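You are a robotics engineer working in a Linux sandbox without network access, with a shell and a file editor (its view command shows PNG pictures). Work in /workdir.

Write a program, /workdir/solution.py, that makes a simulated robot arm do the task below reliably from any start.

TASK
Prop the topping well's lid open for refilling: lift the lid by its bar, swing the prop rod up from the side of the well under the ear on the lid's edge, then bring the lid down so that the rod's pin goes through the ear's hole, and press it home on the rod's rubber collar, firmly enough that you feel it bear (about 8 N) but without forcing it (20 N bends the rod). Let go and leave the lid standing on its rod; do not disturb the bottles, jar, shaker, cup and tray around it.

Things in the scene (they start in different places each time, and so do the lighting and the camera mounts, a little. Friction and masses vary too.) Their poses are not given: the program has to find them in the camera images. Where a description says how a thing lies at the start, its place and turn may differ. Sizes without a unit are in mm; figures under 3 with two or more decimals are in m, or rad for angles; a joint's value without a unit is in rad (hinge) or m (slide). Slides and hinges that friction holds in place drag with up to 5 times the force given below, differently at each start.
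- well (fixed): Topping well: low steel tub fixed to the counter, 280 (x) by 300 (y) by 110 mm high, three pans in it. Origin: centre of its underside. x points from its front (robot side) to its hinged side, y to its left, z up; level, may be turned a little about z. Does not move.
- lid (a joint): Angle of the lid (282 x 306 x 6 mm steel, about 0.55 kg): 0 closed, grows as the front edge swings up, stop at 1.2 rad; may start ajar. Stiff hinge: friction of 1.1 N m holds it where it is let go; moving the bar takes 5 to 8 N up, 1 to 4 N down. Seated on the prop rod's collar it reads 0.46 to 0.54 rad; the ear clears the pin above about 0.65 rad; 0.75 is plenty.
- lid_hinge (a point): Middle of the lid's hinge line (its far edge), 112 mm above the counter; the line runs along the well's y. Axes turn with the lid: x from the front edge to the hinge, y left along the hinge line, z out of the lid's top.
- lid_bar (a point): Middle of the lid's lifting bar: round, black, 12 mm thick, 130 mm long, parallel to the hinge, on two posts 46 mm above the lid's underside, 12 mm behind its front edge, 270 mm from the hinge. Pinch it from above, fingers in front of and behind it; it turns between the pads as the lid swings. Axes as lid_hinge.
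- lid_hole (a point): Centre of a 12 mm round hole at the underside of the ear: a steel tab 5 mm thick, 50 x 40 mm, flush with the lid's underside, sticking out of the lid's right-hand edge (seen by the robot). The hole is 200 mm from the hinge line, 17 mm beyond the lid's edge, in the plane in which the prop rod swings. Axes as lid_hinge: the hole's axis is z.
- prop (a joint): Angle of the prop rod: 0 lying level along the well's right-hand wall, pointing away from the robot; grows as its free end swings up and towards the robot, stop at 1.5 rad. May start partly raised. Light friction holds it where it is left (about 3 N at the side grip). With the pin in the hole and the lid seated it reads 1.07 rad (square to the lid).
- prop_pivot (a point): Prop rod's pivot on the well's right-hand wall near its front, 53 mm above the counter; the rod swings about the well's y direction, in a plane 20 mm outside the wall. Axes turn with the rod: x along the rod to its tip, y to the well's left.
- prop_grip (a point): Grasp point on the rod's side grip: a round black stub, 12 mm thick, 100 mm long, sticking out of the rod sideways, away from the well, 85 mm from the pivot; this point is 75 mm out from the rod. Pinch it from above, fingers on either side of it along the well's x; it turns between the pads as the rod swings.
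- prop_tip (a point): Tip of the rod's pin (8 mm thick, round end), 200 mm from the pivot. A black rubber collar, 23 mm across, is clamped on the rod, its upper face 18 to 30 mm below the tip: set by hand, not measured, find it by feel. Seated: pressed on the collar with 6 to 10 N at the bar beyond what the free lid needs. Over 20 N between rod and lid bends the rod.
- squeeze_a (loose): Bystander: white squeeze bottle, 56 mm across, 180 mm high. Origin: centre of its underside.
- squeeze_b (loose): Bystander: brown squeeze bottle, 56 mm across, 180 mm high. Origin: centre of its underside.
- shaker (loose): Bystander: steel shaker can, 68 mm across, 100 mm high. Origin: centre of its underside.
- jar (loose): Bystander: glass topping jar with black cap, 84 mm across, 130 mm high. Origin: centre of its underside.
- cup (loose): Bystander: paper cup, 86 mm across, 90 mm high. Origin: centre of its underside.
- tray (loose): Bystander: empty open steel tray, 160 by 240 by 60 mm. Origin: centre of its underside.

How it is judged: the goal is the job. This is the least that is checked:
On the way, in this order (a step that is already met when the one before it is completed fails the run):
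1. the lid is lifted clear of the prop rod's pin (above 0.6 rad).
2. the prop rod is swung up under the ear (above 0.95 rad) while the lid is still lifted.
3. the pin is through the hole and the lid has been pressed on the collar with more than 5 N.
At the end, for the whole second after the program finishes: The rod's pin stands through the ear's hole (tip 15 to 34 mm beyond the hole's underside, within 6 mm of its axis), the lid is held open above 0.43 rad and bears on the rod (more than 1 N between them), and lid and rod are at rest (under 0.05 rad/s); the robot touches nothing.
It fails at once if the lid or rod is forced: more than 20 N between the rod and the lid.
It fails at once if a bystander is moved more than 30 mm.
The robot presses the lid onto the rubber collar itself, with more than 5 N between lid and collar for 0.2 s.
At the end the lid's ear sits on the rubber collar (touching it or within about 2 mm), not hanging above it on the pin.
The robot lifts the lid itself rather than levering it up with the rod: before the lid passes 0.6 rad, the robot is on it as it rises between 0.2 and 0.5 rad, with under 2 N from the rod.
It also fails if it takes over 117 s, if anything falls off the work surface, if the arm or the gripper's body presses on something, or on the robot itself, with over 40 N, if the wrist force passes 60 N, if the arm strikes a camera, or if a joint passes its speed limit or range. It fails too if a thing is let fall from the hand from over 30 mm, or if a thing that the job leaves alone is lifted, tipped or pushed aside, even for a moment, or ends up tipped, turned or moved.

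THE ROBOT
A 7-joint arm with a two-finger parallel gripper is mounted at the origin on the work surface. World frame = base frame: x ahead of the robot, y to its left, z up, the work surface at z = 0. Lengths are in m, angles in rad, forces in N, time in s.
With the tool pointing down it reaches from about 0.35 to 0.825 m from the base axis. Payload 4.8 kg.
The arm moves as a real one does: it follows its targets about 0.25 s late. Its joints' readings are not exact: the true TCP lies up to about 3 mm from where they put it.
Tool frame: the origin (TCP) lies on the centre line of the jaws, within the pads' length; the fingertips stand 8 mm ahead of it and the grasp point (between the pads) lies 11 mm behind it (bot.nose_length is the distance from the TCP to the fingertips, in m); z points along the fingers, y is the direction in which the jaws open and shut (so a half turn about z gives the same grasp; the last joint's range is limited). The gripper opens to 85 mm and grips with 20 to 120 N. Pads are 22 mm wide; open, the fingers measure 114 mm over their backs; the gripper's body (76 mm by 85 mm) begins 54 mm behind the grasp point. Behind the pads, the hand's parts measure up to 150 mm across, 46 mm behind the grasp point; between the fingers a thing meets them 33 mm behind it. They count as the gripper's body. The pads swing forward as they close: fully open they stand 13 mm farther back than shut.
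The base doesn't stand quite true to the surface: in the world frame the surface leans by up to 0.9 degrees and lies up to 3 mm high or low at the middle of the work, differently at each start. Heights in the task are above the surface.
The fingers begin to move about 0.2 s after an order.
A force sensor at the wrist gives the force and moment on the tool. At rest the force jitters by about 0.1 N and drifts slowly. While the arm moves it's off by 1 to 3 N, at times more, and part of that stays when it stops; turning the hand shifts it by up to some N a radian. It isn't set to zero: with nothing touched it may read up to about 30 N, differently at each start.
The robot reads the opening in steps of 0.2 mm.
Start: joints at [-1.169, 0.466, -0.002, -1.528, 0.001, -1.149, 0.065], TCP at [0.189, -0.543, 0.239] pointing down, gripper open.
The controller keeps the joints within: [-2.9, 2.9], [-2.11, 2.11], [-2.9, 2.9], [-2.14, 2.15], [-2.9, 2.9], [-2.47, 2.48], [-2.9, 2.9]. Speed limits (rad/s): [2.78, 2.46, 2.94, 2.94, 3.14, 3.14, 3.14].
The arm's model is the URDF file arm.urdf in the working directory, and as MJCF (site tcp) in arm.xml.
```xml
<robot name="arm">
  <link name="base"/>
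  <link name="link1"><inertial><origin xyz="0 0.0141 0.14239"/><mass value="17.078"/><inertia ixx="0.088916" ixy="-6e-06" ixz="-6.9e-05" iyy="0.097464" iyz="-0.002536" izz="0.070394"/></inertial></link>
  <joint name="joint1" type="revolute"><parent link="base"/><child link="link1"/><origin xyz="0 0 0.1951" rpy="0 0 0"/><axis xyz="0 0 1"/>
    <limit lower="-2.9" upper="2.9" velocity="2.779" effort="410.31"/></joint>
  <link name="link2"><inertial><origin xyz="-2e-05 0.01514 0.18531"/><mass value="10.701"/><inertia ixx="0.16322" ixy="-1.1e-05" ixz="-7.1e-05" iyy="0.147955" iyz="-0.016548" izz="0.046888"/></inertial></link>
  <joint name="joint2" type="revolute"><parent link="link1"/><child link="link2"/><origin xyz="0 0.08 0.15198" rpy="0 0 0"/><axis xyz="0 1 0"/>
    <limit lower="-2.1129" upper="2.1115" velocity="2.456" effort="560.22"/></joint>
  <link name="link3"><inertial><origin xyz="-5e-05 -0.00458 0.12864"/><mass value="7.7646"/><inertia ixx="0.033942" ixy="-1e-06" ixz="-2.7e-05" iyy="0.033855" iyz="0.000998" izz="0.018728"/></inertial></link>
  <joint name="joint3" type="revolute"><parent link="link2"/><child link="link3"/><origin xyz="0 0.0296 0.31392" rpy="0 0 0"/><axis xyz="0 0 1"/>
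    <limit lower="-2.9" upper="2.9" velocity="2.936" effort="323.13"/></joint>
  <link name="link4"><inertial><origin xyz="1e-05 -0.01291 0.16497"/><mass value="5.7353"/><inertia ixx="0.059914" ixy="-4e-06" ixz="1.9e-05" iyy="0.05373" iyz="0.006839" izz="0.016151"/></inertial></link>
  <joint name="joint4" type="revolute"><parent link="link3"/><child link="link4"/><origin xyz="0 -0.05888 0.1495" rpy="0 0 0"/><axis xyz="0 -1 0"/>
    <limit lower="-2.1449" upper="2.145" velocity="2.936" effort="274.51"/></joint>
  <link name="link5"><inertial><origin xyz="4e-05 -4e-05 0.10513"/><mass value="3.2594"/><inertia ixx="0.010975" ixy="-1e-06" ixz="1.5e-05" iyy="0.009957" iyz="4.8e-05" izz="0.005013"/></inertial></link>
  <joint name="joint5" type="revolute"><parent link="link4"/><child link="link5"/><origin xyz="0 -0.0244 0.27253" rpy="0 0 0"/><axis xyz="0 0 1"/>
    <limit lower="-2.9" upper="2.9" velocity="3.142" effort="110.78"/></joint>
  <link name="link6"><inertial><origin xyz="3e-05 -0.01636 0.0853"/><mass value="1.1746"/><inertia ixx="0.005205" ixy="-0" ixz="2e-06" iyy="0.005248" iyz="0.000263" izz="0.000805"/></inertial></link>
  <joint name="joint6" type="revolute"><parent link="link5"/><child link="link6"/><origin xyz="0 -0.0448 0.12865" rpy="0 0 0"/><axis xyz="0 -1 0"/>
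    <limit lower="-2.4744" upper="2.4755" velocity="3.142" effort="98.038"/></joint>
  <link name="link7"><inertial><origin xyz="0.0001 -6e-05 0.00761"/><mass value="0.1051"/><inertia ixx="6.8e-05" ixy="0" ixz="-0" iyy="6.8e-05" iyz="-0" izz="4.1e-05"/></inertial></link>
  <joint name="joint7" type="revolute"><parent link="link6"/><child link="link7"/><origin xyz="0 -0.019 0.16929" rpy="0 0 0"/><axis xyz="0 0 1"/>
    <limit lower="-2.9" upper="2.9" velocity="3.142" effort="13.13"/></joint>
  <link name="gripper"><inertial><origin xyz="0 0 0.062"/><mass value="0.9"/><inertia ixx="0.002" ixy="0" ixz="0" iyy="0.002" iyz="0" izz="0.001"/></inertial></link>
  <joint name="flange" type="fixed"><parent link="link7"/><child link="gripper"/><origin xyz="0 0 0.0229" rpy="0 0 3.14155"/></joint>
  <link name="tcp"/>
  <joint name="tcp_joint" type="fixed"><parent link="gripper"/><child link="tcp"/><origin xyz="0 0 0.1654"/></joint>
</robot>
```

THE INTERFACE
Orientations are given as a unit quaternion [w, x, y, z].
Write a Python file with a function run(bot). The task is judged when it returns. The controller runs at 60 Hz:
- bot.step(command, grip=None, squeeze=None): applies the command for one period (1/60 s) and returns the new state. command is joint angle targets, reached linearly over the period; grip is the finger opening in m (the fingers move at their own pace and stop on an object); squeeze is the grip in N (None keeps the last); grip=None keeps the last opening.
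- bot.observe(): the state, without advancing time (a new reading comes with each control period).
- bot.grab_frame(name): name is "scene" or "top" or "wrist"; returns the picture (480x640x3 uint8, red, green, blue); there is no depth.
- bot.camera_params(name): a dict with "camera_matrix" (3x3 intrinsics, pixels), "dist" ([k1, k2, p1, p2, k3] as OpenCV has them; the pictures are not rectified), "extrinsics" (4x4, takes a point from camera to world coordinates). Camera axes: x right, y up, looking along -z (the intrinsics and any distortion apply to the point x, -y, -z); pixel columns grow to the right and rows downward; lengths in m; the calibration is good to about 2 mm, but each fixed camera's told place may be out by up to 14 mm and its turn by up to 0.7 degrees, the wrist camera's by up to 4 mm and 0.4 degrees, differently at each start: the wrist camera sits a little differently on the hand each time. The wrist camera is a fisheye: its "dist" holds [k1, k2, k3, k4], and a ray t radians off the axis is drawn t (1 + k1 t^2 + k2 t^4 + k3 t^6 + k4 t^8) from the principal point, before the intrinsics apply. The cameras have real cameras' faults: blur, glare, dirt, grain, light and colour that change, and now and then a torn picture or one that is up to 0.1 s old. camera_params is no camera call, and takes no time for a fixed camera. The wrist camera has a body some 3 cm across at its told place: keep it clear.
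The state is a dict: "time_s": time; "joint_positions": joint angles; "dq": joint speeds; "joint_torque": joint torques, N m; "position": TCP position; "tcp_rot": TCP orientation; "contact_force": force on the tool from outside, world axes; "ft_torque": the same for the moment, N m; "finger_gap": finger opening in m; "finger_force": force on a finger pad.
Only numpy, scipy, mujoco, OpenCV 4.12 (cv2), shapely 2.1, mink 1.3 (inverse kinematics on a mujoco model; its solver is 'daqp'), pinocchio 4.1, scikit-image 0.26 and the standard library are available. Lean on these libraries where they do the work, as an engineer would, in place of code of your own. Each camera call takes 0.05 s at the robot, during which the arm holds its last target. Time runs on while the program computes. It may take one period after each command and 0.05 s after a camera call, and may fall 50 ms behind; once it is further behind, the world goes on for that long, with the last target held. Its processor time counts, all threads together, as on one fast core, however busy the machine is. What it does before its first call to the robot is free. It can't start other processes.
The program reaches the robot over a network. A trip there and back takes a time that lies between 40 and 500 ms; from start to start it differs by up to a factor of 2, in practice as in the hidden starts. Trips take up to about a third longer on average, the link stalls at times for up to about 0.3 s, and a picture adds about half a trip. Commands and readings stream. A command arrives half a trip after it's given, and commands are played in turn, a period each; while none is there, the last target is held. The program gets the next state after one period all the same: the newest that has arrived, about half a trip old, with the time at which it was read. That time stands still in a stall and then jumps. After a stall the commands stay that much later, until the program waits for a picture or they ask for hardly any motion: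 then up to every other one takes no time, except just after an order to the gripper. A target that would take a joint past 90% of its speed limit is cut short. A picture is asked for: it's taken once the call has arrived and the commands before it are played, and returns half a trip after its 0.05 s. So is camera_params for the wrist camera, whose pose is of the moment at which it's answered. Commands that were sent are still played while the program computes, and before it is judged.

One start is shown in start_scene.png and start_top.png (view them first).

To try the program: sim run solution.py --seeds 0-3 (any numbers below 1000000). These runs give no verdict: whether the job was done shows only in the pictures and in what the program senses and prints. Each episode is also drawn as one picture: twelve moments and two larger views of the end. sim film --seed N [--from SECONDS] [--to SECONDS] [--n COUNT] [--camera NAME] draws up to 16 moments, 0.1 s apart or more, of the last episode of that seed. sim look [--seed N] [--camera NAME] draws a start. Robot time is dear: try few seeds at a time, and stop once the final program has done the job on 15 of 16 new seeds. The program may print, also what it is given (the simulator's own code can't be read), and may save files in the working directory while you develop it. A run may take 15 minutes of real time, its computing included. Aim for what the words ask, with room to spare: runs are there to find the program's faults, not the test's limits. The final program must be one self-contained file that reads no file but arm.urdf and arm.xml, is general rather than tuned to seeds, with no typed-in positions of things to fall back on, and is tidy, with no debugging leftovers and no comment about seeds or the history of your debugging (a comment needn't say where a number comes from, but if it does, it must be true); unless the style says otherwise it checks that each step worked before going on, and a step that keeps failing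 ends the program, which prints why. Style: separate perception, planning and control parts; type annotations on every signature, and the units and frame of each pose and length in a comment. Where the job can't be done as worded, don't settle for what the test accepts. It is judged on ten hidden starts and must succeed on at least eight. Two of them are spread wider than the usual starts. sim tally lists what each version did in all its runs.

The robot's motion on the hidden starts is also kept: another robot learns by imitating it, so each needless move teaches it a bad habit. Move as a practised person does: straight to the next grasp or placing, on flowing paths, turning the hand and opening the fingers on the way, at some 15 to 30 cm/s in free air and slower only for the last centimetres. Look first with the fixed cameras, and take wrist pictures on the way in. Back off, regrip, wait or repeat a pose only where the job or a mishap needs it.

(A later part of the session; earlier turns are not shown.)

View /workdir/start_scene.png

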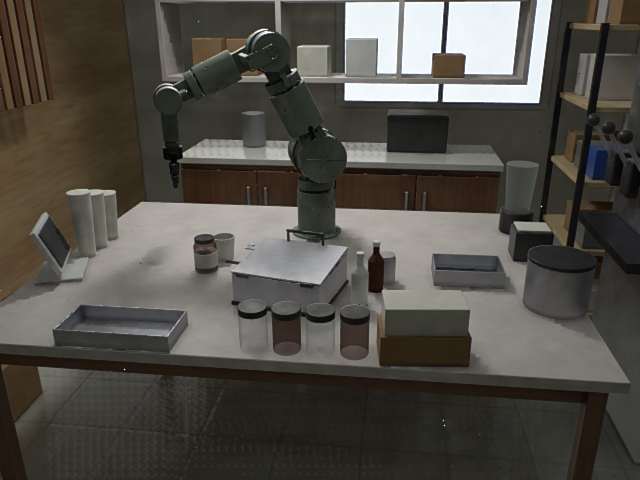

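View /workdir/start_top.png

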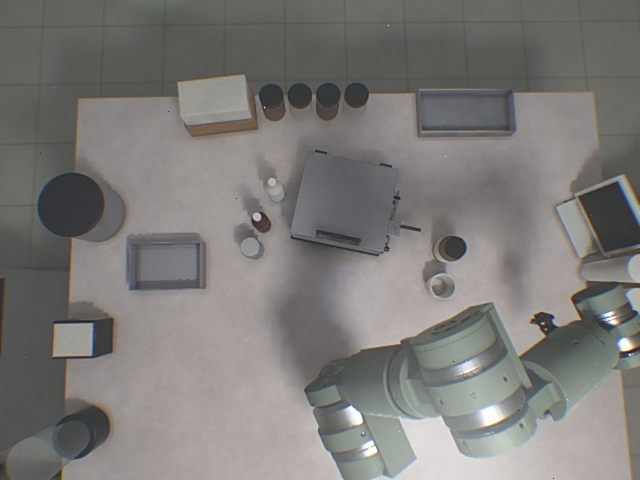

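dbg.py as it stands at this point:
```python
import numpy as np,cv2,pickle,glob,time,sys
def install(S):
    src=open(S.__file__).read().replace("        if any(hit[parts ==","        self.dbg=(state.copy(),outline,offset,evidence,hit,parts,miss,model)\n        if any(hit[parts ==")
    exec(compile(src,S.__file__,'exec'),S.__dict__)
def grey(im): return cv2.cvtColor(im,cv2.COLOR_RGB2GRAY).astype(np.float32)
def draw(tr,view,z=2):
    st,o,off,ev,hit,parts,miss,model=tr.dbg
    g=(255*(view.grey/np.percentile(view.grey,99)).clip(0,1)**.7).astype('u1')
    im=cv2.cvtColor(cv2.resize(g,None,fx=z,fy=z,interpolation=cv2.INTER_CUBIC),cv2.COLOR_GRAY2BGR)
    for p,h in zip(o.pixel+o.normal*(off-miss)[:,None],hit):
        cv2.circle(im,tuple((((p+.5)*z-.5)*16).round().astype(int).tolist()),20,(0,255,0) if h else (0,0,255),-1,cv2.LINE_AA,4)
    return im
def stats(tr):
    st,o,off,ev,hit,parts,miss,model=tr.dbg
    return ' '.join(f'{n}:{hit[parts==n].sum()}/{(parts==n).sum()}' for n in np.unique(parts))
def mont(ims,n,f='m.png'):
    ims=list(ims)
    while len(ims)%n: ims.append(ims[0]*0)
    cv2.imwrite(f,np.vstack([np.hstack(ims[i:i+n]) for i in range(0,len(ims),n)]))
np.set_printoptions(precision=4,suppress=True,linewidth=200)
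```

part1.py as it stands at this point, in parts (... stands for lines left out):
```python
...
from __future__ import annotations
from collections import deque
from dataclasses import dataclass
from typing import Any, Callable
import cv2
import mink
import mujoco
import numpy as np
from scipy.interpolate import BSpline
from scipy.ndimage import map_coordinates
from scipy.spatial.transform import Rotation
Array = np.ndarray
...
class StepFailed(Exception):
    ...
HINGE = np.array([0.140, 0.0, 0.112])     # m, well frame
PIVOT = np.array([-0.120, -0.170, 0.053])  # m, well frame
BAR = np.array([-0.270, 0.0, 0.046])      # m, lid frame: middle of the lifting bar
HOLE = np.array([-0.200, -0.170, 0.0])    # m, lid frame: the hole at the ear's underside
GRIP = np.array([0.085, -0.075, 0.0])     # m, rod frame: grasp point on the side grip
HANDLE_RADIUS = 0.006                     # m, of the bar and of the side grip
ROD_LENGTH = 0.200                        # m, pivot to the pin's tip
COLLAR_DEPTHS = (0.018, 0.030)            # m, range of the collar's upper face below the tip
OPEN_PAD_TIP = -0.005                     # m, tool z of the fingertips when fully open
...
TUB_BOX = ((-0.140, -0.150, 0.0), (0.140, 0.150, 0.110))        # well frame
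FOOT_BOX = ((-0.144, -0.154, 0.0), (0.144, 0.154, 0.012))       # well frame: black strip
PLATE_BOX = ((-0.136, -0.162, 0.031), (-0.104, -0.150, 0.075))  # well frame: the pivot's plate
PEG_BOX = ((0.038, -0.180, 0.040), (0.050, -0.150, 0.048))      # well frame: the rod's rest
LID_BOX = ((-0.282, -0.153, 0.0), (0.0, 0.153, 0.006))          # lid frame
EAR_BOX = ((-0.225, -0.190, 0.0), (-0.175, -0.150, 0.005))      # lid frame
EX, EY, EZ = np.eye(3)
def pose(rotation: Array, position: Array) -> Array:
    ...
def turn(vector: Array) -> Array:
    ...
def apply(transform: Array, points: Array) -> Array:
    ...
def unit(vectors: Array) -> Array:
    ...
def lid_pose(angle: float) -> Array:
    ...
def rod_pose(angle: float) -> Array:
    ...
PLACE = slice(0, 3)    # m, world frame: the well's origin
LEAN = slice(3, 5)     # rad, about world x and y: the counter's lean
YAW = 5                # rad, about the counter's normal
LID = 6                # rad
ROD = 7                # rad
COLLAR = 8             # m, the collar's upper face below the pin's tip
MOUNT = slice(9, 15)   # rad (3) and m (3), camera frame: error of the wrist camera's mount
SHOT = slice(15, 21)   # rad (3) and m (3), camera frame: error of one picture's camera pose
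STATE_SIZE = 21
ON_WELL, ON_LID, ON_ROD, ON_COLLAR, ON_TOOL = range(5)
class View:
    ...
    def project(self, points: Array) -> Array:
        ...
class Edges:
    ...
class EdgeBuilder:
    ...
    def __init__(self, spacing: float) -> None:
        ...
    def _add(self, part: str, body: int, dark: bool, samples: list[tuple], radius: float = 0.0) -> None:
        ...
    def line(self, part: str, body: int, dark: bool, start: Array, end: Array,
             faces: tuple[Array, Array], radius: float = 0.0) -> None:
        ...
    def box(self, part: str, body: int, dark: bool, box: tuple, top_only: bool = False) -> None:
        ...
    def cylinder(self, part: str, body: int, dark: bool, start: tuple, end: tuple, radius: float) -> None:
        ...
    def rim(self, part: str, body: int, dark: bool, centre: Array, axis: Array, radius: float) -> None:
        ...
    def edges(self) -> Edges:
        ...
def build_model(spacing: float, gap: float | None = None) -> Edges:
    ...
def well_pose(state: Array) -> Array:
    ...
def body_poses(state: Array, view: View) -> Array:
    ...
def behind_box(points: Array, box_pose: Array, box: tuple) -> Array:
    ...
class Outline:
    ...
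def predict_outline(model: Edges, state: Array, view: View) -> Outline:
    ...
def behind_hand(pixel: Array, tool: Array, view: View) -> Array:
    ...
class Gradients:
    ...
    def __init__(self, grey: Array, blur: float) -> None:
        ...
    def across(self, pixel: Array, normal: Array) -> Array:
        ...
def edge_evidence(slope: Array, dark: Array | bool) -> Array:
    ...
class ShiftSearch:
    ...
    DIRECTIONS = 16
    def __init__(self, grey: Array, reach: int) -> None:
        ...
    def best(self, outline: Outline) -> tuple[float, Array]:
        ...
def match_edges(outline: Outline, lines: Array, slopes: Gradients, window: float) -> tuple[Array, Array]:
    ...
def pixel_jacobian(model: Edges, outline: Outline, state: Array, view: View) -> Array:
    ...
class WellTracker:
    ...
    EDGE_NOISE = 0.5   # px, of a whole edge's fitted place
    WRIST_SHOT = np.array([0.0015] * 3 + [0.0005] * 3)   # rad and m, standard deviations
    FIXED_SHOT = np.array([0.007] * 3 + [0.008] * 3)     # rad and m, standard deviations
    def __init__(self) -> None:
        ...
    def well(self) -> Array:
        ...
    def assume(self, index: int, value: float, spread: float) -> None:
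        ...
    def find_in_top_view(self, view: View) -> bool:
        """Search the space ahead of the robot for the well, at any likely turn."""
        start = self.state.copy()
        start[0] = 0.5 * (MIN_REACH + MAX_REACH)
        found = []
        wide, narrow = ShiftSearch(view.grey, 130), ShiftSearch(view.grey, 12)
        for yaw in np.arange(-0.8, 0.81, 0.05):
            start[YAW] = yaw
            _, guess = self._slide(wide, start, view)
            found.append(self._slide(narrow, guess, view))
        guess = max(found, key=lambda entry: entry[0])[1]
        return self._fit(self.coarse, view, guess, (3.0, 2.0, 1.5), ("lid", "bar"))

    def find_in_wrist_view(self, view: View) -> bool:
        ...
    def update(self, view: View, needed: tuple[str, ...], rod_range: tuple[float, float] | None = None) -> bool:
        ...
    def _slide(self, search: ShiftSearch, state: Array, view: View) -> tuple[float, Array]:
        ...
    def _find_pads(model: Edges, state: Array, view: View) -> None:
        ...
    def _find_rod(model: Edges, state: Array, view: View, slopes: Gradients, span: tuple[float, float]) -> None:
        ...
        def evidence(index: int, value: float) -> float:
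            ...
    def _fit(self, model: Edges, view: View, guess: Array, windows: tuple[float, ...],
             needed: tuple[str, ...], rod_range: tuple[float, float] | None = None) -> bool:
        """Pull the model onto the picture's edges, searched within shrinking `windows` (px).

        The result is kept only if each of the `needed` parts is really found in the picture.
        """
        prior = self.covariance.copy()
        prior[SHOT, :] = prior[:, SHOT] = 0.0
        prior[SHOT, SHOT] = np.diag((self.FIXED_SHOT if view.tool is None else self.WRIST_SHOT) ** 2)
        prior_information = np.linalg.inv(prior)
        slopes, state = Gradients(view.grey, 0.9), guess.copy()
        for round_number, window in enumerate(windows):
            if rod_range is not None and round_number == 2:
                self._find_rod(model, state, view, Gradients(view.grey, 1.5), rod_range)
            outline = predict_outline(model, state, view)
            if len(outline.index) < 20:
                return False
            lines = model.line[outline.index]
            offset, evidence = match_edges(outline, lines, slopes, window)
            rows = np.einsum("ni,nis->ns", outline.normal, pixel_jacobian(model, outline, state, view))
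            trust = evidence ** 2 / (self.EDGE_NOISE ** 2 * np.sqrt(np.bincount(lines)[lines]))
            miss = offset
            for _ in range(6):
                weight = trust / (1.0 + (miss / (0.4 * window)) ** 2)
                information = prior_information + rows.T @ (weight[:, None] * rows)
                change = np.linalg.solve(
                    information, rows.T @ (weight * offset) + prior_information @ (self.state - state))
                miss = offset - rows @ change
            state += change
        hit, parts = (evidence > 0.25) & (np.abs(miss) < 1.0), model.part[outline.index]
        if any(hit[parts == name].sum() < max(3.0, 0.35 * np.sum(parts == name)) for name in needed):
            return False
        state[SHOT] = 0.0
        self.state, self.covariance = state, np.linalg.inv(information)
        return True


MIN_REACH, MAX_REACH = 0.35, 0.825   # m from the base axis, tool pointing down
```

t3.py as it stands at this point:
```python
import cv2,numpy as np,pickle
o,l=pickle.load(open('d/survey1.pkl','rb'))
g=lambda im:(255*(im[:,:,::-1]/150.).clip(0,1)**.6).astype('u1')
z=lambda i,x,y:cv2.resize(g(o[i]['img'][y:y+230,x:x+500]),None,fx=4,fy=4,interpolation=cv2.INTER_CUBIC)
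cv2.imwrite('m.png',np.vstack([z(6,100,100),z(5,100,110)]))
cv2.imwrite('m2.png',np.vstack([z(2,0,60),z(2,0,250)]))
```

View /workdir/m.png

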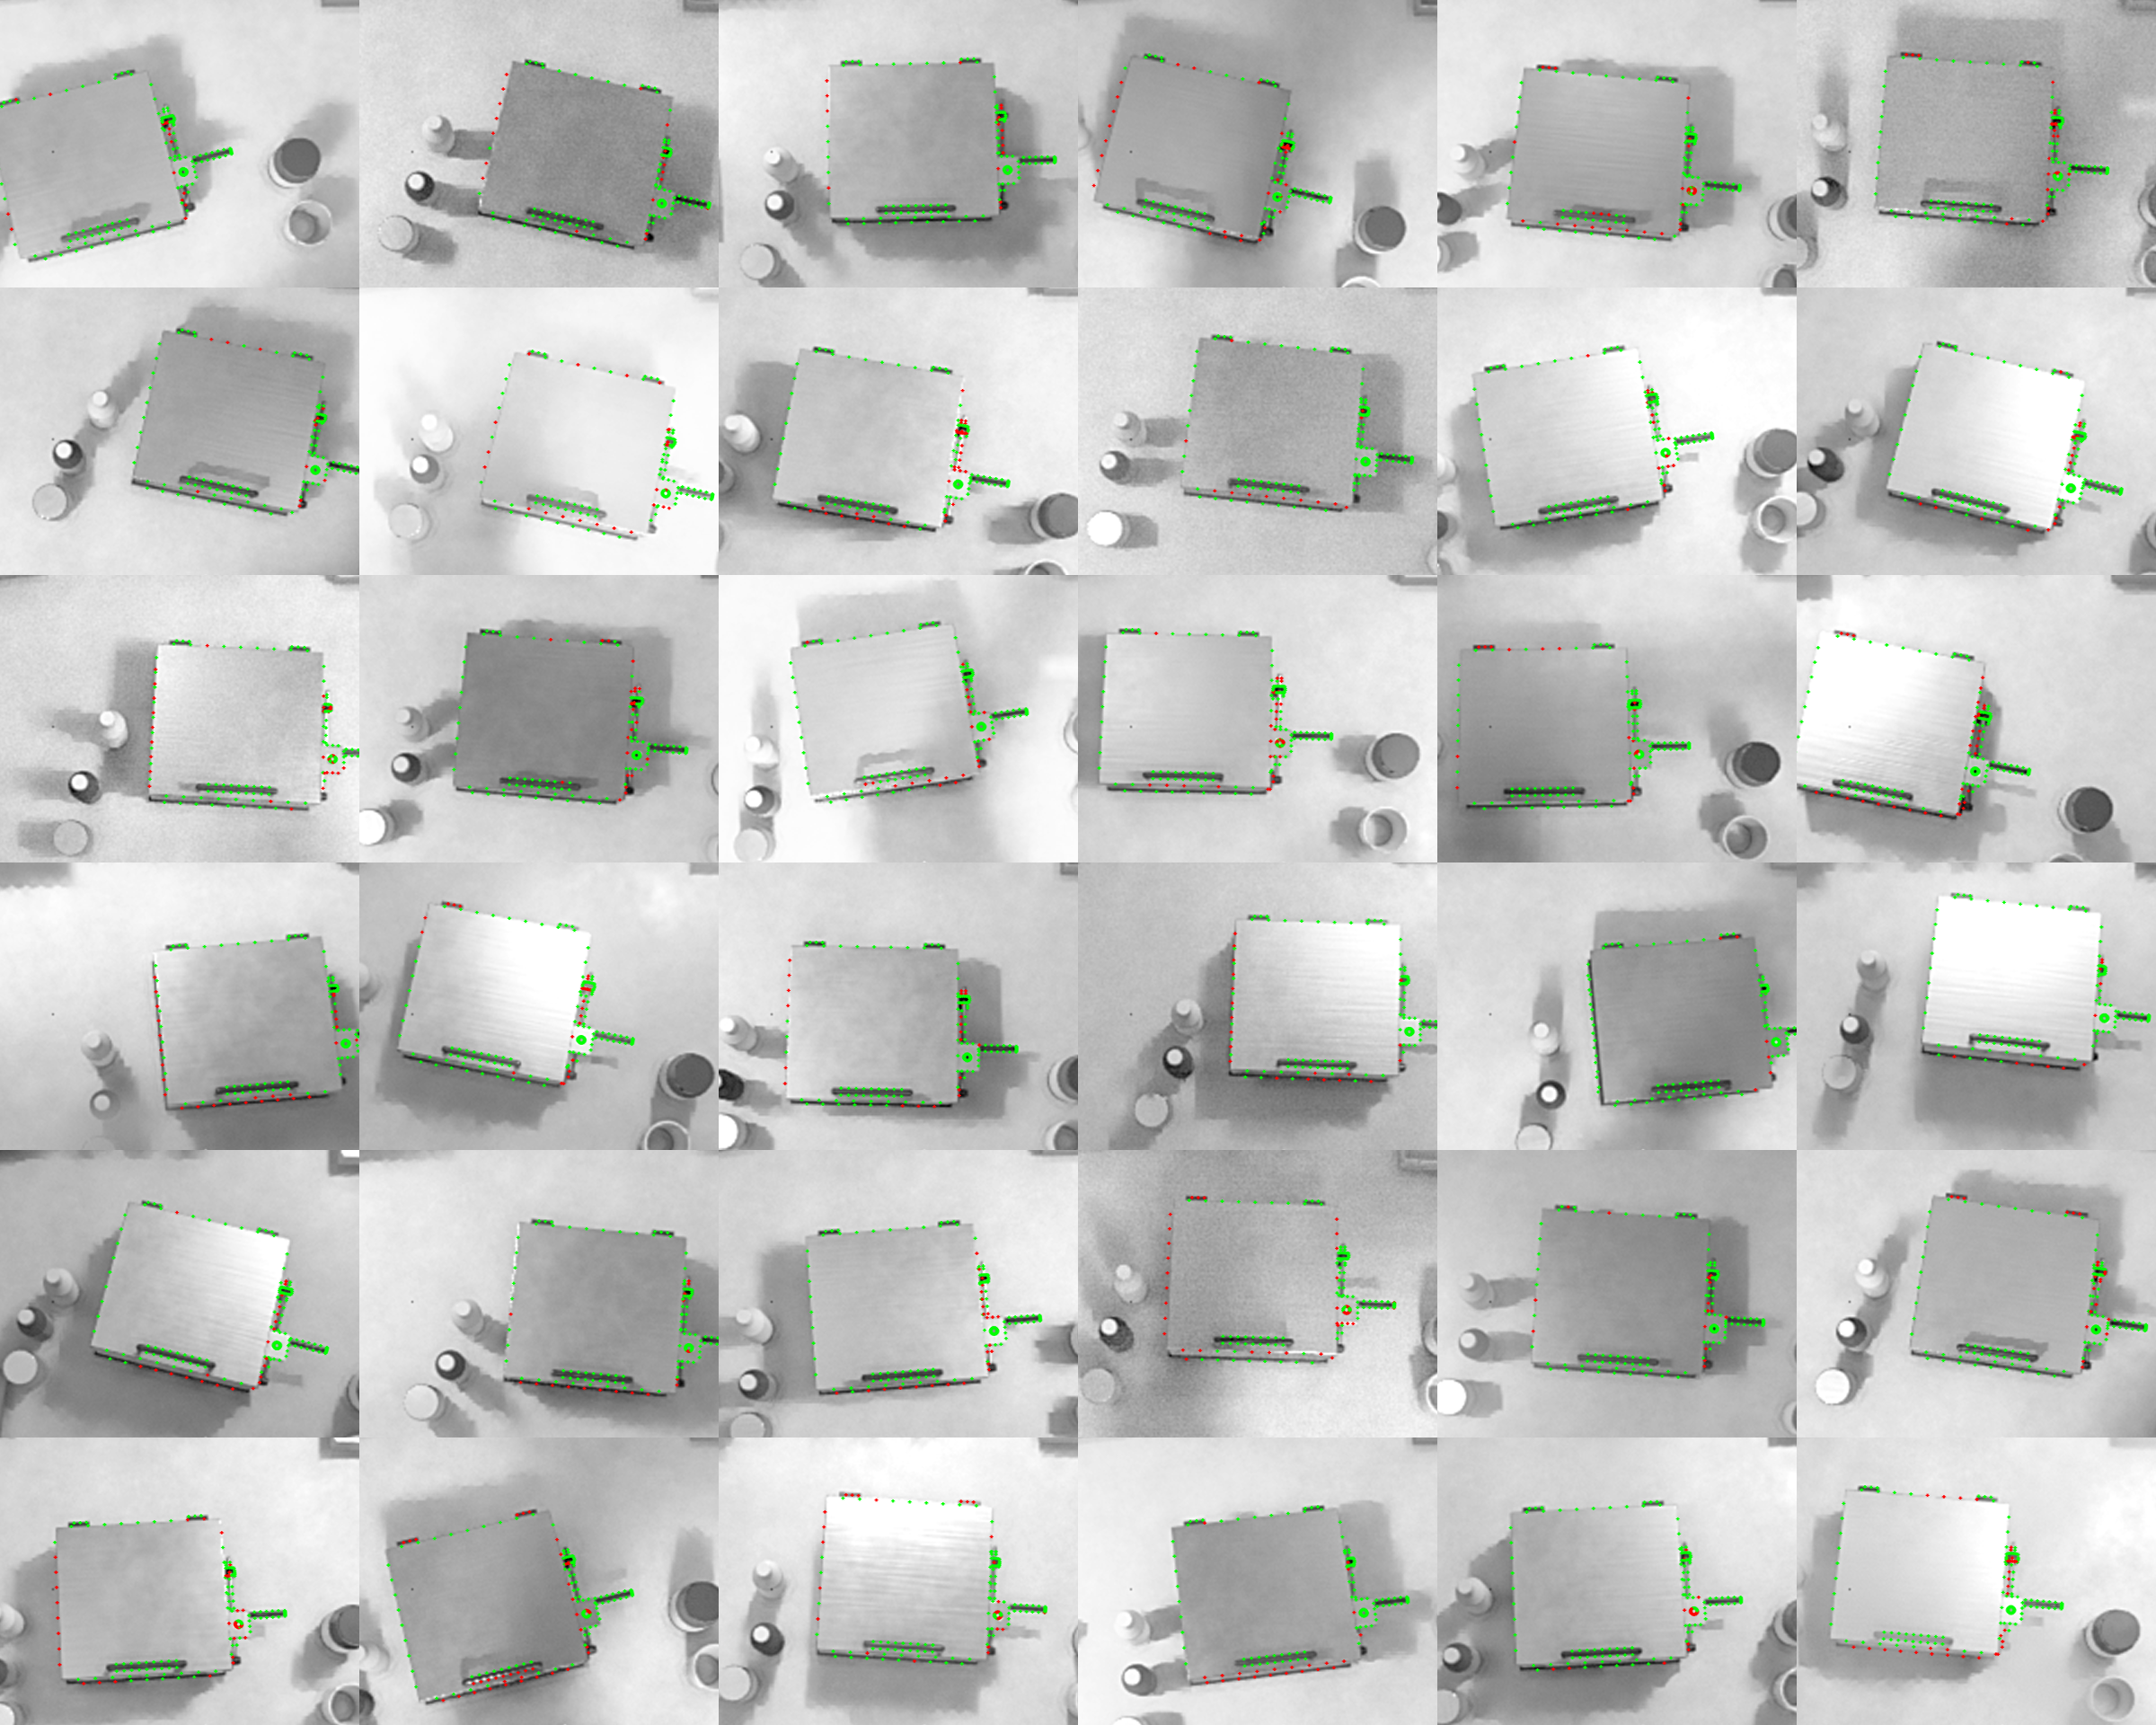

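```bash
cd /workdir; python - <<'E'
s=open('part1.py').read()
s=s.replace('''        return self._fit(self.coarse, view, guess, (3.0, 2.0, 1.5), ("lid", "bar"))
''','''        state, covariance = self.state.copy(), self.covariance.copy()
        if not self._fit(self.coarse, view, guess, (3.0, 2.0, 2.0), ("lid", "bar", "grip")):
            return False
        # From so far off only the well's place and turn are worth keeping.
        fitted, self.state, self.covariance = self.state, state, covariance
        for index, spread in ((0, 0.015), (1, 0.015), (YAW, 0.02)):
            self.assume(index, fitted[index], spread)
        return True
''')
s=s.replace("(np.abs(miss) < 1.0)","(np.abs(miss) < 0.7 * windows[-1])")
open('part1.py','w').write(s)
E
cat > t7.py <<'E'
from dbg import *
import part1 as S; install(S)
from scipy.spatial.transform import Rotation as R
d=pickle.load(open(sorted(glob.glob('d/p*.pkl'))[0],'rb'));p=d['top_p']
tr=S.WellTracker();tr.find_in_top_view(S.View(grey(d['top']),p['camera_matrix'],p['dist'],p['extrinsics']));print(tr.state)
o,l=pickle.load(open('d/survey1.pkl','rb'));ims=[]
for k,i in enumerate([1,3,0,4,5,6]):
    x=o[i];p=x['p'];s=x['s']
    v=S.View(grey(x['img']),p['camera_matrix'],p['dist'],p['extrinsics'],S.pose(R.from_quat(s['tcp_rot'],scalar_first=True).as_matrix(),s['position']),s['finger_gap'])
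    t=time.process_time();ok=tr.find_in_wrist_view(v) if k==0 else tr.update(v,('grip',))
    print(i,ok,round(time.process_time()-t,2),tr.dbg[0],stats(tr));print('   sd',np.sqrt(np.diag(tr.covariance))[:15]);ims.append(draw(tr,v)[:820,:1000])
mont(ims,2)
E
OMP_NUM_THREADS=1 python t7.py
```

View /workdir/m.png

```text
[0.5385 0.2154 0.     0.     0.     0.2249 0.05   0.15   0.024  0.     0.     0.     0.     0.     0.     0.     0.     0.     0.     0.     0.    ]
1 True 0.1 [ 0.5512  0.1943 -0.0043  0.0035 -0.0003  0.2258  0.0198  0.2427  0.0238 -0.0005  0.001   0.0008 -0.0026 -0.002   0.0004  0.0001 -0.0001 -0.0001 -0.      0.0001 -0.0001] bar:34/34 collar:18/20 ear:26/26 grip:28/28 hinge:8/9 hole:15/20 lid:42/50 pad:18/20 peg:8/14 pin:6/6 plate:5/10 rod:25/28
   sd [0.0014 0.0014 0.0015 0.0051 0.0069 0.0035 0.0082 0.0246 0.001  0.0036 0.0037 0.0027 0.0006 0.0005 0.0004]
3 True 0.04 [ 0.5506  0.1945 -0.0033  0.0029  0.0025  0.2247  0.0178  0.2294  0.0233 -0.0016  0.0004  0.0014 -0.0027 -0.0018  0.0004 -0.0011 -0.0004  0.0003  0.0002 -0.0003  0.0002] collar:8/10 ear:24/26 foot:10/17 grip:31/44 hole:14/20 lid:10/13 peg:10/20 plate:13/14 rod:31/38
   sd [0.0012 0.001  0.001  0.0041 0.0042 0.003  0.0039 0.0059 0.0004 0.0032 0.0035 0.0025 0.0006 0.0005 0.0004]
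0 True 0.04 [ 0.5505  0.1947 -0.003   0.0045  0.0026  0.2242  0.0183  0.2262  0.0232 -0.0022 -0.0004  0.0017 -0.0029 -0.0017  0.0004 -0.0009 -0.001  -0.0002  0.0003 -0.0002 -0.0001] collar:14/20 ear:21/26 foot:14/21 grip:44/44 hole:14/20 lid:10/16 peg:10/20 pin:1/6 plate:13/32 rod:20/28
   sd [0.0012 0.001  0.0009 0.0038 0.004  0.0029 0.0036 0.0047 0.0003 0.0031 0.0033 0.0024 0.0005 0.0005 0.0004]
4 True 0.04 [ 0.5505  0.1943 -0.0024  0.0027  0.0035  0.2241  0.0174  0.2332  0.0236 -0.0034 -0.001   0.0015 -0.003  -0.0016  0.0002 -0.0015 -0.0004  0.0002  0.0001 -0.0006  0.0002] collar:12/21 ear:26/26 foot:23/29 grip:25/47 hole:20/20 lid:16/25 peg:9/20 pin:3/6 plate:15/34 rod:26/48
   sd [0.0009 0.0009 0.0008 0.0035 0.0031 0.0025 0.0023 0.0027 0.0002 0.0029 0.0028 0.0022 0.0004 0.0004 0.0004]
5 True 0.04 [ 0.5502  0.194  -0.0026 -0.0006  0.0051  0.2248  0.0163  0.2338  0.0237 -0.0046 -0.0003  0.0013 -0.0029 -0.0015  0.     -0.0011  0.0004  0.0003 -0.0005 -0.0004 -0.0003] collar:13/24 ear:22/26 foot:22/27 grip:17/44 hinge:1/9 hole:19/20 lid:24/39 peg:7/20 pin:3/6 plate:12/17 rod:34/45
   sd [0.0009 0.0008 0.0007 0.003  0.0029 0.0023 0.0018 0.0024 0.0002 0.0025 0.0026 0.0021 0.0004 0.0004 0.0004]
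6 True 0.04 [ 0.5501  0.1939 -0.0027 -0.0014  0.0056  0.2249  0.0158  0.2329  0.0237 -0.0046 -0.      0.0012 -0.0028 -0.0015  0.      0.0003 -0.0004 -0.0003  0.0001  0.     -0.    ] collar:12/21 ear:26/26 foot:4/22 grip:25/44 hinge:1/1 hole:4/20 lid:14/28 peg:0/18 pin:5/6 plate:7/18 rod:17/33
   sd [0.0008 0.0007 0.0007 0.0028 0.0026 0.0022 0.0017 0.0022 0.0002 0.0024 0.0023 0.002  0.0004 0.0004 0.0003]
```

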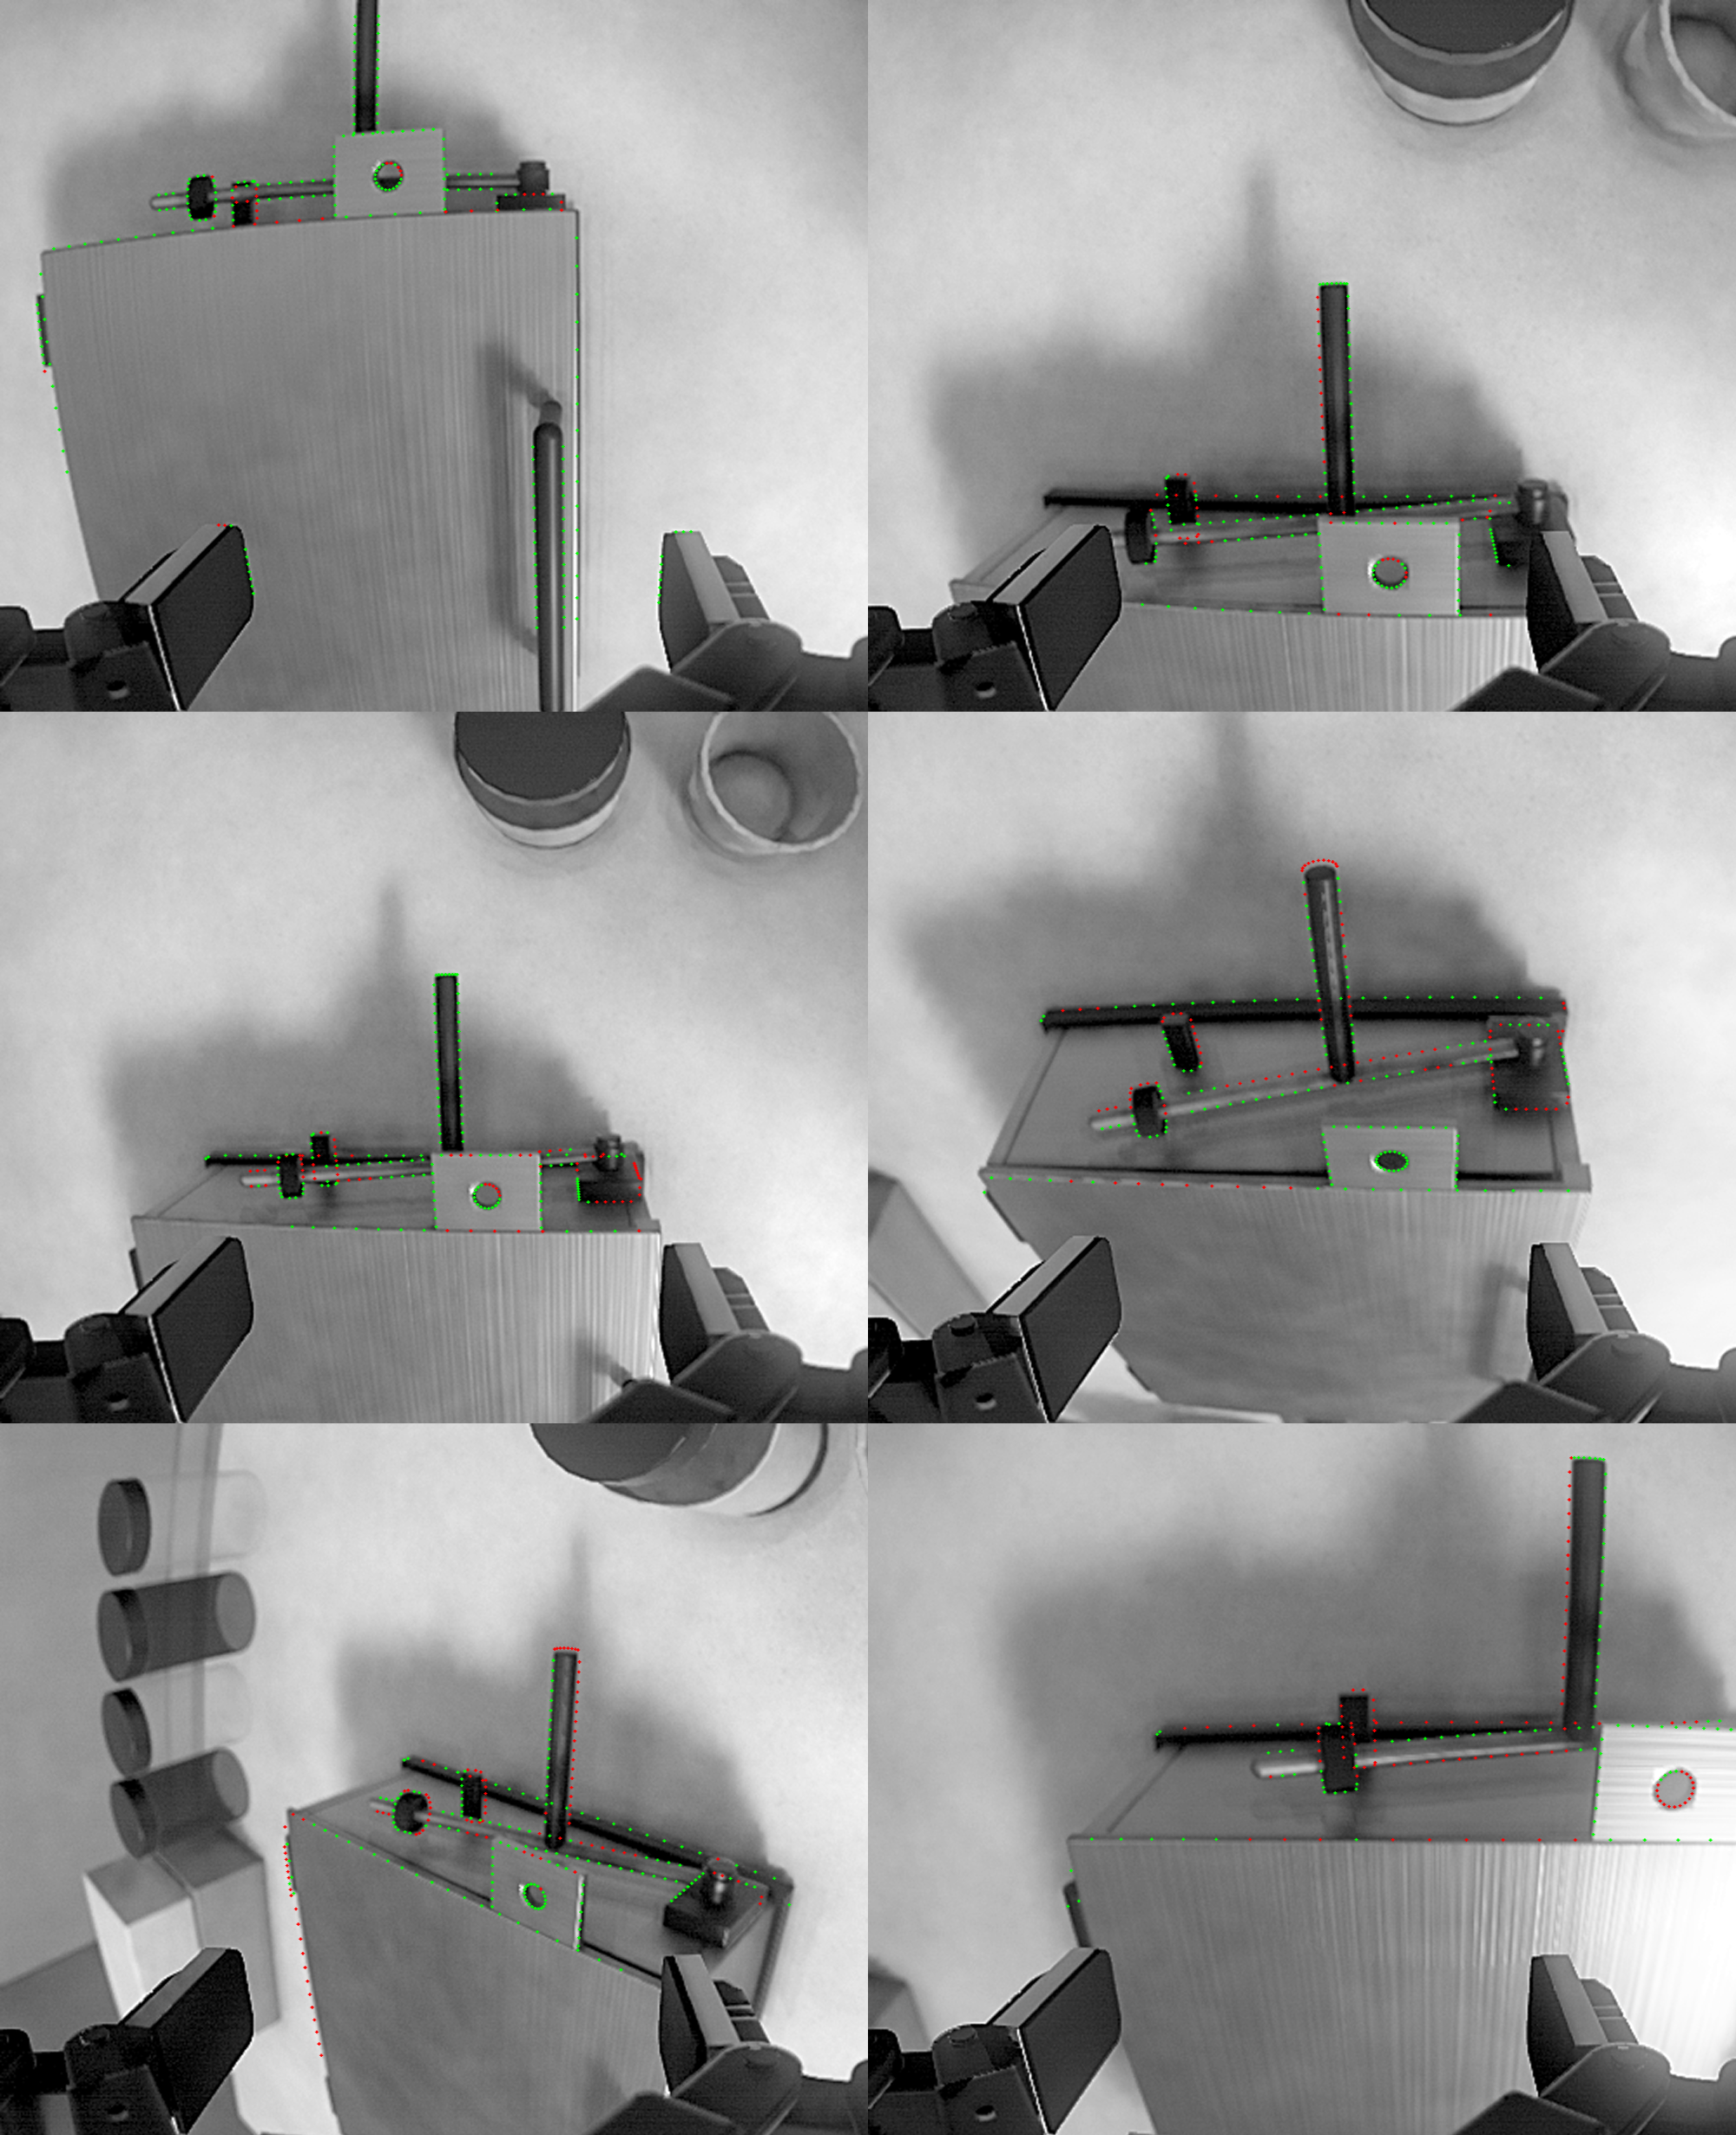

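```bash
cd /workdir; cat > part2.py <<'E'


# ======================================================================================
# Planning
# ======================================================================================

PERIOD = 1.0 / 60.0     # s
TRAVEL_SPEED = 0.28     # m/s in free air
OPENING = 0.044         # m, finger opening around a handle
PINCH_DEPTH = 0.008     # m, how far behind the TCP a handle is taken
LID_RAISED = 0.74       # rad
ROD_RAISED = 1.067      # rad: square to the seated lid, less a little for the hole's curved path

# Tool axes in the well frame: jaws along x, fingers down, camera on the side away from the tub.
HAND_DOWN = np.array([[0.0, -1.0, 0.0], [-1.0, 0.0, 0.0], [0.0, 0.0, -1.0]])

# TCP places for wrist pictures; m, well frame.
WELL_LOOK = np.array([-0.085, -0.105, 0.32])
GRIP_LOOK = np.array([-0.050, -0.245, 0.20])
PIN_LOOK = np.array([-0.075, -0.215, 0.37])


def progress(length: float, speed: float, ramp: float = 0.45) -> Array:
    """Share of a path done after each period: cruise at `speed`, with smooth ramps of `ramp` s."""
    cruise = max(round(length / speed / PERIOD), round(0.6 * ramp / PERIOD))
    rate = np.convolve(np.ones(cruise), np.hanning(round(ramp / PERIOD) + 2)[1:-1])
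    return np.cumsum(rate) / rate.sum()


def flowing_path(start: Array, vias: list[Array], goal: Array, speed: float = TRAVEL_SPEED) -> list[Array]:
    """Tool poses (world frame, m), one a period, from `start` to `goal`, rounding the `vias` (m, world)."""
    control = np.array([start[:3, 3], *vias, goal[:3, 3]])
    degree = min(2, len(control) - 1)
    knots = np.r_[[0.0] * degree, np.linspace(0.0, 1.0, len(control) - degree + 1), [1.0] * degree]
    curve = BSpline(knots, control, degree)(np.linspace(0.0, 1.0, 200))
    run_length = np.r_[0.0, np.cumsum(np.linalg.norm(np.diff(curve, axis=0), axis=1))]
    swivel = Rotation.from_matrix(goal[:3, :3] @ start[:3, :3].T).as_rotvec()
    shares = progress(max(run_length[-1], 0.25 * np.linalg.norm(swivel)), speed)
    places = np.transpose([np.interp(shares * run_length[-1], run_length, axis) for axis in curve.T])
    return [pose(turn(share * swivel) @ start[:3, :3], place) for share, place in zip(shares, places)]


def hand_at(well: Array, place: Array) -> Array:
    """Tool pose (world frame, m) pointing down with its TCP at `place` (m, well frame)."""
    return well @ pose(HAND_DOWN, place)


@dataclass
class Handle:
    """A round handle on a hinged part."""
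    name: str
    joint: int                            # place of the part's angle in the tracker's state
    part_pose: Callable[[float], Array]   # the part's pose in the well frame at an angle (rad)
    point: Array                          # m, in the part's frame
    squeeze: float                        # N

    def place(self, angle: float) -> Array:
        """Where the handle is (m, well frame) at an angle (rad)."""
        return apply(self.part_pose(angle), self.point)

    def pinch(self, angle: float) -> Array:
        """Where the TCP goes (m, well frame) to pinch the handle at an angle (rad)."""
        return self.place(angle) - PINCH_DEPTH * EZ

    def tangent(self, angle: float) -> Array:
        """Direction (well frame) in which the handle moves as the angle (rad) grows."""
        return unit(self.place(angle + 1e-4) - self.place(angle - 1e-4))

    def radial(self, angle: float) -> Array:
        """Direction (well frame) from the part's axis out to the handle at an angle (rad)."""
        return unit((self.place(angle) - self.part_pose(angle)[:3, 3]) * (1.0, 0.0, 1.0))

    @property
    def lever(self) -> float:
        """Distance (m) of the handle from the part's axis."""
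        return float(np.hypot(self.point[0], self.point[2]))


LID_BAR = Handle("lid's bar", LID, lid_pose, BAR, 40.0)
SIDE_GRIP = Handle("rod's side grip", ROD, rod_pose, GRIP, 25.0)


# ======================================================================================
# Control
# ======================================================================================

class Arm:
    """Streams tool poses to the robot and keeps its latest readings."""

    def __init__(self, bot: Any) -> None:
        model = mujoco.MjModel.from_xml_path("arm.xml")
        self.bot = bot
        self.kinematics = mink.Configuration(model)
        self.reach = mink.FrameTask("tcp", "site", position_cost=1.0, orientation_cost=0.5)
        self.elbow = mink.PostureTask(model, cost=np.array([0.0, 0.0, 0.02, 0.0, 0.0, 0.0, 0.0]))
        self.elbow.set_target(np.zeros(7))
        self.limits = [mink.ConfigurationLimit(model, min_distance_from_limits=0.02)]
        self.reading = bot.observe()
        self.kinematics.update(self.reading["joint_positions"])
        self.target = self.kinematics.get_transform_frame_to_world("tcp", "site").as_matrix()  # world frame, m
        self.forces: deque[Array] = deque([self.reading["contact_force"]], maxlen=30)          # N, world frame
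        self.zero = self.forces[0]

    @property
    def tool(self) -> Array:
        """Measured pose of the tool, world frame, m."""
        rotation = Rotation.from_quat(self.reading["tcp_rot"], scalar_first=True).as_matrix()
        return pose(rotation, self.reading["position"])

    def force(self, periods: int = 5) -> Array:
        """Force on the tool (N, world frame), averaged over the last periods."""
        return np.mean(list(self.forces)[-periods:], axis=0) - self.zero

    def tare(self) -> None:
        self.zero = self.zero + self.force(8)

    def step(self, target: Array, grip: float | None = None, squeeze: float | None = None) -> None:
        """Command a tool pose (world frame, m), and a finger opening (m) and squeeze (N), for one period."""
        self.reach.set_target(mink.SE3.from_matrix(target))
        for _ in range(2):
            speed = mink.solve_ik(self.kinematics, [self.reach, self.elbow], 1.0, "daqp", 1e-6, limits=self.limits)
            self.kinematics.integrate_inplace(speed, 1.0)
        self.target = target
        self.reading = self.bot.step(self.kinematics.q, grip=grip, squeeze=squeeze)
        self.forces.append(self.reading["contact_force"])

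    def hold(self, seconds: float) -> None:
        for _ in range(round(seconds / PERIOD)):
            self.step(self.target)

    def wait_for(self, done: Callable[[], bool], timeout: float) -> bool:
        for _ in range(round(timeout / PERIOD)):
            if done():
                return True
            self.step(self.target)
        return done()

    def settle(self, tolerance: float = 0.001) -> None:
        self.wait_for(lambda: np.linalg.norm(self.reading["position"] - self.target[:3, 3]) < tolerance, 1.3)

    def travel(self, vias: list[Array], goal: Array, grip: float | None = None) -> None:
        for target in flowing_path(self.target, vias, goal):
            self.step(target, grip)
            grip = None
            if np.linalg.norm(self.force()) > 25:
                raise StepFailed("bump")

    def view(self, name: str) -> View:
        pass


class Job:
    def __init__(self, bot: Any) -> None:
        self.tracker = WellTracker()
        self.arm = Arm(bot)
        self.bot = bot
        self.top = bot.camera_params("top")
        self.lens = bot.camera_params("wrist")
        self.mount = np.linalg.inv(self.arm.tool) @ self.lens["extrinsics"]

    def wrist(self) -> View:
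        self.arm.hold(0.5)
        grey = cv2.cvtColor(self.bot.grab_frame("wrist"), cv2.COLOR_RGB2GRAY).astype(np.float32)
        self.arm.reading = self.bot.observe()
        return View(grey, self.lens["camera_matrix"], self.lens["dist"], self.arm.tool @ self.mount, self.arm.tool, self.arm.reading["finger_gap"])

    def go(self, vias, place, grip=None):
        well = self.tracker.well
        self.arm.travel([apply(well, v) for v in vias], hand_at(well, place), grip)

    def pinch(self, h):
        self.arm.settle(); self.arm.tare()
        self.arm.step(self.arm.target, 0.0, h.squeeze)
        self.arm.hold(1.5)

    def release(self):
        self.arm.step(self.arm.target, OPENING)
        self.arm.hold(1.2)

    def swing(self, h, a, b, speed, roll=0.006):
        well = self.tracker.well
        base = apply(np.linalg.inv(well), self.arm.target[:3, 3]) - h.place(a)
        for s in progress(abs(b - a) * h.lever, speed):
            x = a + s * (b - a)
            self.arm.step(hand_at(well, h.place(x) + base + roll * (x - a) * EZ))
            if np.linalg.norm(self.arm.force()) > 45: raise StepFailed("force")
        self.tracker.assume(h.joint, b, 0.015)

    def run(self):
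        tr, arm = self.tracker, self.arm
        mark = self.bot.mark
        grey = cv2.cvtColor(self.bot.grab_frame("top"), cv2.COLOR_RGB2GRAY).astype(np.float32)
        print(tr.find_in_top_view(View(grey, self.top["camera_matrix"], self.top["dist"], self.top["extrinsics"])), tr.state[:9])
        self.go([], WELL_LOOK)
        print(tr.find_in_wrist_view(self.wrist()), tr.state[:15])
        p = LID_BAR.pinch(tr.state[LID])
        self.go([p + 0.09 * EZ], p, OPENING); mark('pinch bar')
        self.pinch(LID_BAR); mark('lift')
        self.swing(LID_BAR, tr.state[LID], LID_RAISED, 0.08); arm.hold(1.0); mark('release')
        self.release(); mark('go')
        p = LID_BAR.pinch(LID_RAISED)
        self.go([p + 0.07 * EZ, np.array([-0.07, -0.255, p[2] + 0.07])], GRIP_LOOK)
        print(tr.update(self.wrist(), ("grip",)), tr.state[:15])
        p = SIDE_GRIP.pinch(tr.state[ROD])
        self.go([p + 0.06 * EZ], p); mark('pinch grip')
        self.pinch(SIDE_GRIP); mark('swing')
        self.swing(SIDE_GRIP, tr.state[ROD], ROD_RAISED, 0.05); arm.hold(0.5)
        self.wrist(); mark('release')
        self.release(); mark('go')
        p = SIDE_GRIP.pinch(ROD_RAISED)
        self.go([np.array([p[0], p[1], 0.34])], PIN_LOOK)
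        print(tr.update(self.wrist(), ("collar",)), tr.state[:15])
        p = LID_BAR.pinch(tr.state[LID])
        self.go([p + 0.09 * EZ], p); mark('pinch bar')
        self.pinch(LID_BAR); mark('lower')
        self.swing(LID_BAR, tr.state[LID], 0.635, 0.04); mark('creep')
        well = tr.well; x = a = 0.635
        base = apply(np.linalg.inv(well), arm.target[:3, 3]) - LID_BAR.place(a)
        hist = []
        while x > 0.44:
            x -= (0.004 if x > 0.545 else 0.002) / 0.274 * PERIOD
            arm.step(hand_at(well, LID_BAR.place(x) + base + 0.006 * (x - a) * EZ))
            f = arm.force() @ well[:3, :3] @ LID_BAR.tangent(x); hist.append(f)
            if len(hist) > 100 and f - np.median(hist[40:]) > 5: break
        print('stop', x, np.median(hist[40:])); mark('hold')
        arm.hold(2.0); mark('release')
        self.release(); mark('go')
        self.go([], LID_BAR.pinch(x) + 0.08 * EZ); arm.hold(0.5)


def run(bot: Any) -> None:
    Job(bot).run()
E
cat > devwrap.py <<'E'


# ---- dev logging ----
import pickle as _pk, os as _os
np.set_printoptions(precision=4, suppress=True, linewidth=200)
_run = run
class _Bot:
    def __init__(s, b): s.b = b; s.log = []; s.pics = []; s.marks = []; s.par = {}; s.nose_length = b.nose_length; s.Unreachable = b.Unreachable
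    def observe(s): return s.b.observe()
    def camera_params(s, n): p = s.b.camera_params(n); s.par[n] = p; s.par[n + '_s'] = s.b.observe(); return p
    def grab_frame(s, n): im = s.b.grab_frame(n); s.pics.append((n, im, s.b.observe(), len(s.log))); return im
    def step(s, q, grip=None, squeeze=None): r = s.b.step(q, grip=grip, squeeze=squeeze); s.log.append((np.array(q), grip, r)); return r
    def mark(s, m): s.marks.append((len(s.log), m))
_fits = []
_of = WellTracker._fit
def _fit(self, model, view, *a, **k):
    pre = (self.state.copy(), self.covariance.copy()); ok = _of(self, model, view, *a, **k); _fits.append((pre, ok, self.state.copy())); return ok
WellTracker._fit = _fit
def run(bot):
    b = _Bot(bot)
    try: _run(b)
    finally:
        import time
        tag = f"{abs(b.par['top']['extrinsics'][0,3]*1e6):.0f}_{int(time.time())%100000}"
        print('log', tag)
        _pk.dump(dict(log=b.log, pics=b.pics, marks=b.marks, par=b.par, fits=_fits), open(f'd/r{tag}.pkl', 'wb'))
E
cat part1.py part2.py devwrap.py > dev.py; sim run dev.py --seeds 1
```

```text
seed 1: stopped at 29.64 s: the force at the wrist passed 60 N (29.64 s, 0.29 s of it while the program computed)
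  peaks (forces smoothed over 0.04 s; joint_speed as a share of its limit): {'wrist_N': 66.11, 'joint_speed': 0.25}
  printed:
    True [0.5385 0.2154 0.     0.     0.     0.2249 0.05   0.15   0.024 ]
    True [ 0.5502  0.1954 -0.0052  0.0002 -0.0007  0.2256  0.0335  0.2313  0.0234  0.0005  0.001   0.001  -0.0026 -0.0021  0.0005]
    True [ 0.5489  0.1965 -0.0057  0.0016  0.0001  0.2243  0.74    0.2185  0.0229  0.0036  0.0024  0.002  -0.0024 -0.0026  0.0005]
    True [ 0.5487  0.1965 -0.005   0.0039  0.0038  0.2248  0.7393  1.0458  0.0229  0.0021  0.0033  0.0018 -0.0023 -0.0024  0.0004]
    log 344499_17872
seed 1 drawn, picture: /workdir/pics/film_4_1.png
1 run
```

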